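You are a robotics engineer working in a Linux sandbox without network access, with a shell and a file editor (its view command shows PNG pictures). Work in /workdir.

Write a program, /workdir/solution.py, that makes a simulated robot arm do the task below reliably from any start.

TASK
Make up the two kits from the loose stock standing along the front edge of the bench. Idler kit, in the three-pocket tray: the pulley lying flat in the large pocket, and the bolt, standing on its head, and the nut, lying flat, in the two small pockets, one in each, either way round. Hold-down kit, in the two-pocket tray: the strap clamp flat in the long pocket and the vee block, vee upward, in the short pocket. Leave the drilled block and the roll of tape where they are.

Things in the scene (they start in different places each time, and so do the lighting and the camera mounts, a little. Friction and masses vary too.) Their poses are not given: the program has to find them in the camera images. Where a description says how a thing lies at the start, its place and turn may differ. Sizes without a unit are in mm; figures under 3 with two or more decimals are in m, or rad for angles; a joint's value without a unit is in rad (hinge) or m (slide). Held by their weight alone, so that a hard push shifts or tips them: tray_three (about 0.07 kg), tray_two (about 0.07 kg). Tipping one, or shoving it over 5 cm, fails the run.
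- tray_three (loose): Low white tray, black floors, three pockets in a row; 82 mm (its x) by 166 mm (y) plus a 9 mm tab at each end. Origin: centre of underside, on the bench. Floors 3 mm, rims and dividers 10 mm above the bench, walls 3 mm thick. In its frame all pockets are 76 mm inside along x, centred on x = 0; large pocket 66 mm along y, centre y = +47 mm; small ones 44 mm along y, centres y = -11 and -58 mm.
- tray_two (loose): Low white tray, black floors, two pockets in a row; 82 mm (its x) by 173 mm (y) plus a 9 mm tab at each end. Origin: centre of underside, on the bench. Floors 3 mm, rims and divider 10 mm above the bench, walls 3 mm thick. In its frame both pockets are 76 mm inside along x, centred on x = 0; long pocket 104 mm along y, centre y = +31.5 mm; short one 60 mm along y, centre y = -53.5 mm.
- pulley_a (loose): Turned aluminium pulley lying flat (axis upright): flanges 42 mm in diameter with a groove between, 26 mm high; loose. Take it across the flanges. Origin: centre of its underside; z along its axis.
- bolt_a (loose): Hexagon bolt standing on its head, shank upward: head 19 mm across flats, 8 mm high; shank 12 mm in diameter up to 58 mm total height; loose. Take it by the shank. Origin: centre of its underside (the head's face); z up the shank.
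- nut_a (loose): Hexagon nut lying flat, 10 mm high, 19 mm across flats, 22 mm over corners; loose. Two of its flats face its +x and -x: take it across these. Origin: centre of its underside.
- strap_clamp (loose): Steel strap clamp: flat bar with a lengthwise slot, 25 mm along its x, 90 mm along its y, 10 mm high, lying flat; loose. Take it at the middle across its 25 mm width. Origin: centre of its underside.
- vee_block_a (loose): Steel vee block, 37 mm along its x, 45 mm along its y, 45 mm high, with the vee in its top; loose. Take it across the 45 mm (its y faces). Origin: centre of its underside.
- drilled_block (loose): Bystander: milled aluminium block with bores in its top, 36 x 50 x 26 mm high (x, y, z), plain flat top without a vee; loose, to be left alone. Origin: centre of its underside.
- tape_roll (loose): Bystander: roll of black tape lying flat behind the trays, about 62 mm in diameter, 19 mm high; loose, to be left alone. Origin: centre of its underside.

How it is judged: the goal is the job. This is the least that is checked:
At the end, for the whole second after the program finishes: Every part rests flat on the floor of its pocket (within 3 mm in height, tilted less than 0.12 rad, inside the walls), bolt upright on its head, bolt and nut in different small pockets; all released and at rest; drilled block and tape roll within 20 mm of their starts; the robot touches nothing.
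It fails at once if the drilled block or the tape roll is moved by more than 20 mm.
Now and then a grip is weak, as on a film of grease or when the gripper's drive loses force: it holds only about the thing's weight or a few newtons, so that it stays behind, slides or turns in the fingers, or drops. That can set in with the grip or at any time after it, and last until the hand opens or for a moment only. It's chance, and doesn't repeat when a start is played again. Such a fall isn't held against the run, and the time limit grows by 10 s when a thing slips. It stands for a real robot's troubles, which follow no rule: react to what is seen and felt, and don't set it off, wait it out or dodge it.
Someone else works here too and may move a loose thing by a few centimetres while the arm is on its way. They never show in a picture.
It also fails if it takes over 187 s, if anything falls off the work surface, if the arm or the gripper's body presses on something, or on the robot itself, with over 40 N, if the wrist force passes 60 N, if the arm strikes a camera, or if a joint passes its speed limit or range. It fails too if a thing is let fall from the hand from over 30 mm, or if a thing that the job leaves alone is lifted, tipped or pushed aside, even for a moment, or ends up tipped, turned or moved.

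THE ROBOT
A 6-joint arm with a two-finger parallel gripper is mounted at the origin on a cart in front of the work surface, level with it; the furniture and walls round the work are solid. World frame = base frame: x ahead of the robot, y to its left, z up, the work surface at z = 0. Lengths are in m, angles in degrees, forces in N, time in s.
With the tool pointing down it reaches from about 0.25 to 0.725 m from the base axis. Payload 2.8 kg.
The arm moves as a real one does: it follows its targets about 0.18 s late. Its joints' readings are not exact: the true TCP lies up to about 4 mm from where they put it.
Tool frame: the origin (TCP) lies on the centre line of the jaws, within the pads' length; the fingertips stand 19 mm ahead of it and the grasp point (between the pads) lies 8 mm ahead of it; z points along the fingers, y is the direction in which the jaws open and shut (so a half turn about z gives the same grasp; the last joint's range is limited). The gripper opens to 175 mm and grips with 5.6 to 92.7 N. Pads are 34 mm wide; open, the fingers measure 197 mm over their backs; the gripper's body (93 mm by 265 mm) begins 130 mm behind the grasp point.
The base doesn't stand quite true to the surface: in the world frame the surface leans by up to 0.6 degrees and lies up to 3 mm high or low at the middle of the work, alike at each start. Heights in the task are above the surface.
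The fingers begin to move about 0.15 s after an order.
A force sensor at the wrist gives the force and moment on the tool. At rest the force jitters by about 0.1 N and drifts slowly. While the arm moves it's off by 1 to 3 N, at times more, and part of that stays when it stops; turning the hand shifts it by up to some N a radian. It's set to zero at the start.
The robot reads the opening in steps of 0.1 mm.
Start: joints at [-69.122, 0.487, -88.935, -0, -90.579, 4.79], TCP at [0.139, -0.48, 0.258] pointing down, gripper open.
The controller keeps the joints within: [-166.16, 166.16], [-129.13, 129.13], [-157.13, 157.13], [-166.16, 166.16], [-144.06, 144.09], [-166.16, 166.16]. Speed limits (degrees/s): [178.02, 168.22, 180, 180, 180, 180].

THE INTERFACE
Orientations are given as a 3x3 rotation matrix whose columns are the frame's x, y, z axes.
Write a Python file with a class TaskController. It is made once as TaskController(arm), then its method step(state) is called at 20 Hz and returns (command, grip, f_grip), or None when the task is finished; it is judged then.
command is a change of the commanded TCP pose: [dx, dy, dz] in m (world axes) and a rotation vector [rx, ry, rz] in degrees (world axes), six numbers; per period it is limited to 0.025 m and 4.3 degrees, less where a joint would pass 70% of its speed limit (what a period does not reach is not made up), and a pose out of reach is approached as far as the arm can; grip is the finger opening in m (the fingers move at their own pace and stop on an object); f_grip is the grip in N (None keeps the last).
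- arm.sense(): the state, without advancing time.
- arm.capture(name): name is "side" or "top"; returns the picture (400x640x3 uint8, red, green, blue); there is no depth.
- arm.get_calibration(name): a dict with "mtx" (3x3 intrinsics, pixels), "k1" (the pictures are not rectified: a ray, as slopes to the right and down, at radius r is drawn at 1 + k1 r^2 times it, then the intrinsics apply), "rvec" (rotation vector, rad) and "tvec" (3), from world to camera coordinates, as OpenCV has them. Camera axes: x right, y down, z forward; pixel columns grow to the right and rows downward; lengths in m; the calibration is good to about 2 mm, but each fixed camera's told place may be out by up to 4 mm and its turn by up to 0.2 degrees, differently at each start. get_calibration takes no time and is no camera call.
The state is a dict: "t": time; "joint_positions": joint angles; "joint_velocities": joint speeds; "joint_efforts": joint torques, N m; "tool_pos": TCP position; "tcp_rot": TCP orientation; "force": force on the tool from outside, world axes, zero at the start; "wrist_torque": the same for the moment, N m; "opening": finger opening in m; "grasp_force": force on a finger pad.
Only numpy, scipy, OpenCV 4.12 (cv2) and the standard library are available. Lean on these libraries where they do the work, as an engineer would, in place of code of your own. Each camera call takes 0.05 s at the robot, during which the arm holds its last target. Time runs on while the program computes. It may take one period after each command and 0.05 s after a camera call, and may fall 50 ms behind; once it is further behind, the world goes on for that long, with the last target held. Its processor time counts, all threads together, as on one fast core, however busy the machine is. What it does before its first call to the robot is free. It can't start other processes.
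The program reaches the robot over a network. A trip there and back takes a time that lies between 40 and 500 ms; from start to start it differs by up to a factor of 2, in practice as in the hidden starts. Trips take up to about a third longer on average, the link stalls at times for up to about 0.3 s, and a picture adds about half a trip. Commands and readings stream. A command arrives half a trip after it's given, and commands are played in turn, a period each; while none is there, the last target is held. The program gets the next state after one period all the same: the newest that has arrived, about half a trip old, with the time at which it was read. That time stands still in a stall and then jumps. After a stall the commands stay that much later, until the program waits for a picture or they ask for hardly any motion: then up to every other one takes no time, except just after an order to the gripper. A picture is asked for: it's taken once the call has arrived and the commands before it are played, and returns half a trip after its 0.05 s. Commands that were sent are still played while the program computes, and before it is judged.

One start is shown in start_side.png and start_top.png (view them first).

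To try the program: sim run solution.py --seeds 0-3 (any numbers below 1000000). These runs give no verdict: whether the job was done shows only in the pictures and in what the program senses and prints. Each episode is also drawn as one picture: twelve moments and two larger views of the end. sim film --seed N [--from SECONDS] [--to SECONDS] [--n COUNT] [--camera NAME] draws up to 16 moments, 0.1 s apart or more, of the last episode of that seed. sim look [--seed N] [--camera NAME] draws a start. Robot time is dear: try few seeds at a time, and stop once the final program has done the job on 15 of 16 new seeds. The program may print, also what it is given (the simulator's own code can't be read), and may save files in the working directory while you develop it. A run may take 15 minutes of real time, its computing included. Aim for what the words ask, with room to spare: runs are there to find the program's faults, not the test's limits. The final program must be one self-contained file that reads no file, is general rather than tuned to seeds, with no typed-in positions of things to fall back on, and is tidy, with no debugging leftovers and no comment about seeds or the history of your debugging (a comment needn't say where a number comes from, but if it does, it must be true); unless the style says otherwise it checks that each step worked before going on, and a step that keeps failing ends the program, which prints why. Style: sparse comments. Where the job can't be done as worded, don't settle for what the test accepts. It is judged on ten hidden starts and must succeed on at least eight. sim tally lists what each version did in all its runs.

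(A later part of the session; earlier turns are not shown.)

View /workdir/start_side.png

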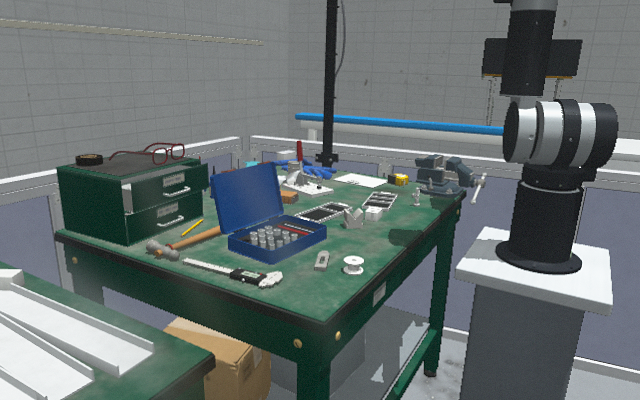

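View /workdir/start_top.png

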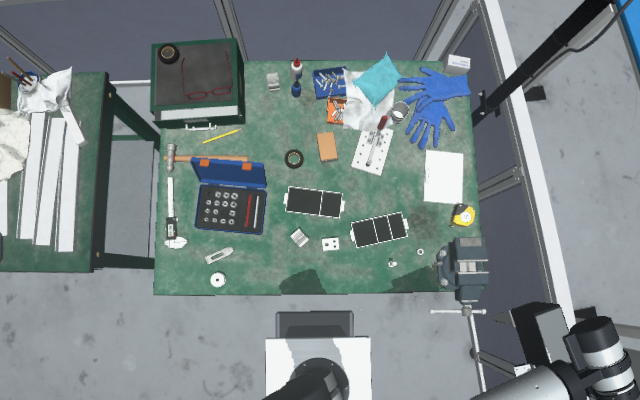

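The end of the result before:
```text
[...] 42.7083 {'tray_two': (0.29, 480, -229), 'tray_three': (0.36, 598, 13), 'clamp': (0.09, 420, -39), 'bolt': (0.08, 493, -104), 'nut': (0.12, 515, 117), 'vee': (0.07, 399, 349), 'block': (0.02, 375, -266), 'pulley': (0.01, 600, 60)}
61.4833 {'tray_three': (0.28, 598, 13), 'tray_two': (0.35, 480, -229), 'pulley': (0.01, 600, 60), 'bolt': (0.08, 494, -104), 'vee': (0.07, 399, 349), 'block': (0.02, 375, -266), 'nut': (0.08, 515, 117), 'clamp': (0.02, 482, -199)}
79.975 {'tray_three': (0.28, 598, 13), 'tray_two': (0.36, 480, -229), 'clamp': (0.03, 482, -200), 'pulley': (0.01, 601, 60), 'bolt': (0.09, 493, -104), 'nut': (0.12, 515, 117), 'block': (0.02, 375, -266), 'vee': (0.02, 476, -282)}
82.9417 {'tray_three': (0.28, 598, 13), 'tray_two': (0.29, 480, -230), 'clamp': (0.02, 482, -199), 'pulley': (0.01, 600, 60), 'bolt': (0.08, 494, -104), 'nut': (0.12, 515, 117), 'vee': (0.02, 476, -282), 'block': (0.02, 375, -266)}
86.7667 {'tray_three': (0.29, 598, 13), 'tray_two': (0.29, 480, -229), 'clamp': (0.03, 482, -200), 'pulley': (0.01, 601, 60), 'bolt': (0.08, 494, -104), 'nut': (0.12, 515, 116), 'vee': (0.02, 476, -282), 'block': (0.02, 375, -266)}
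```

View /workdir/pics/a.png

View /workdir/pics/b.png

View /workdir/pics/c.png

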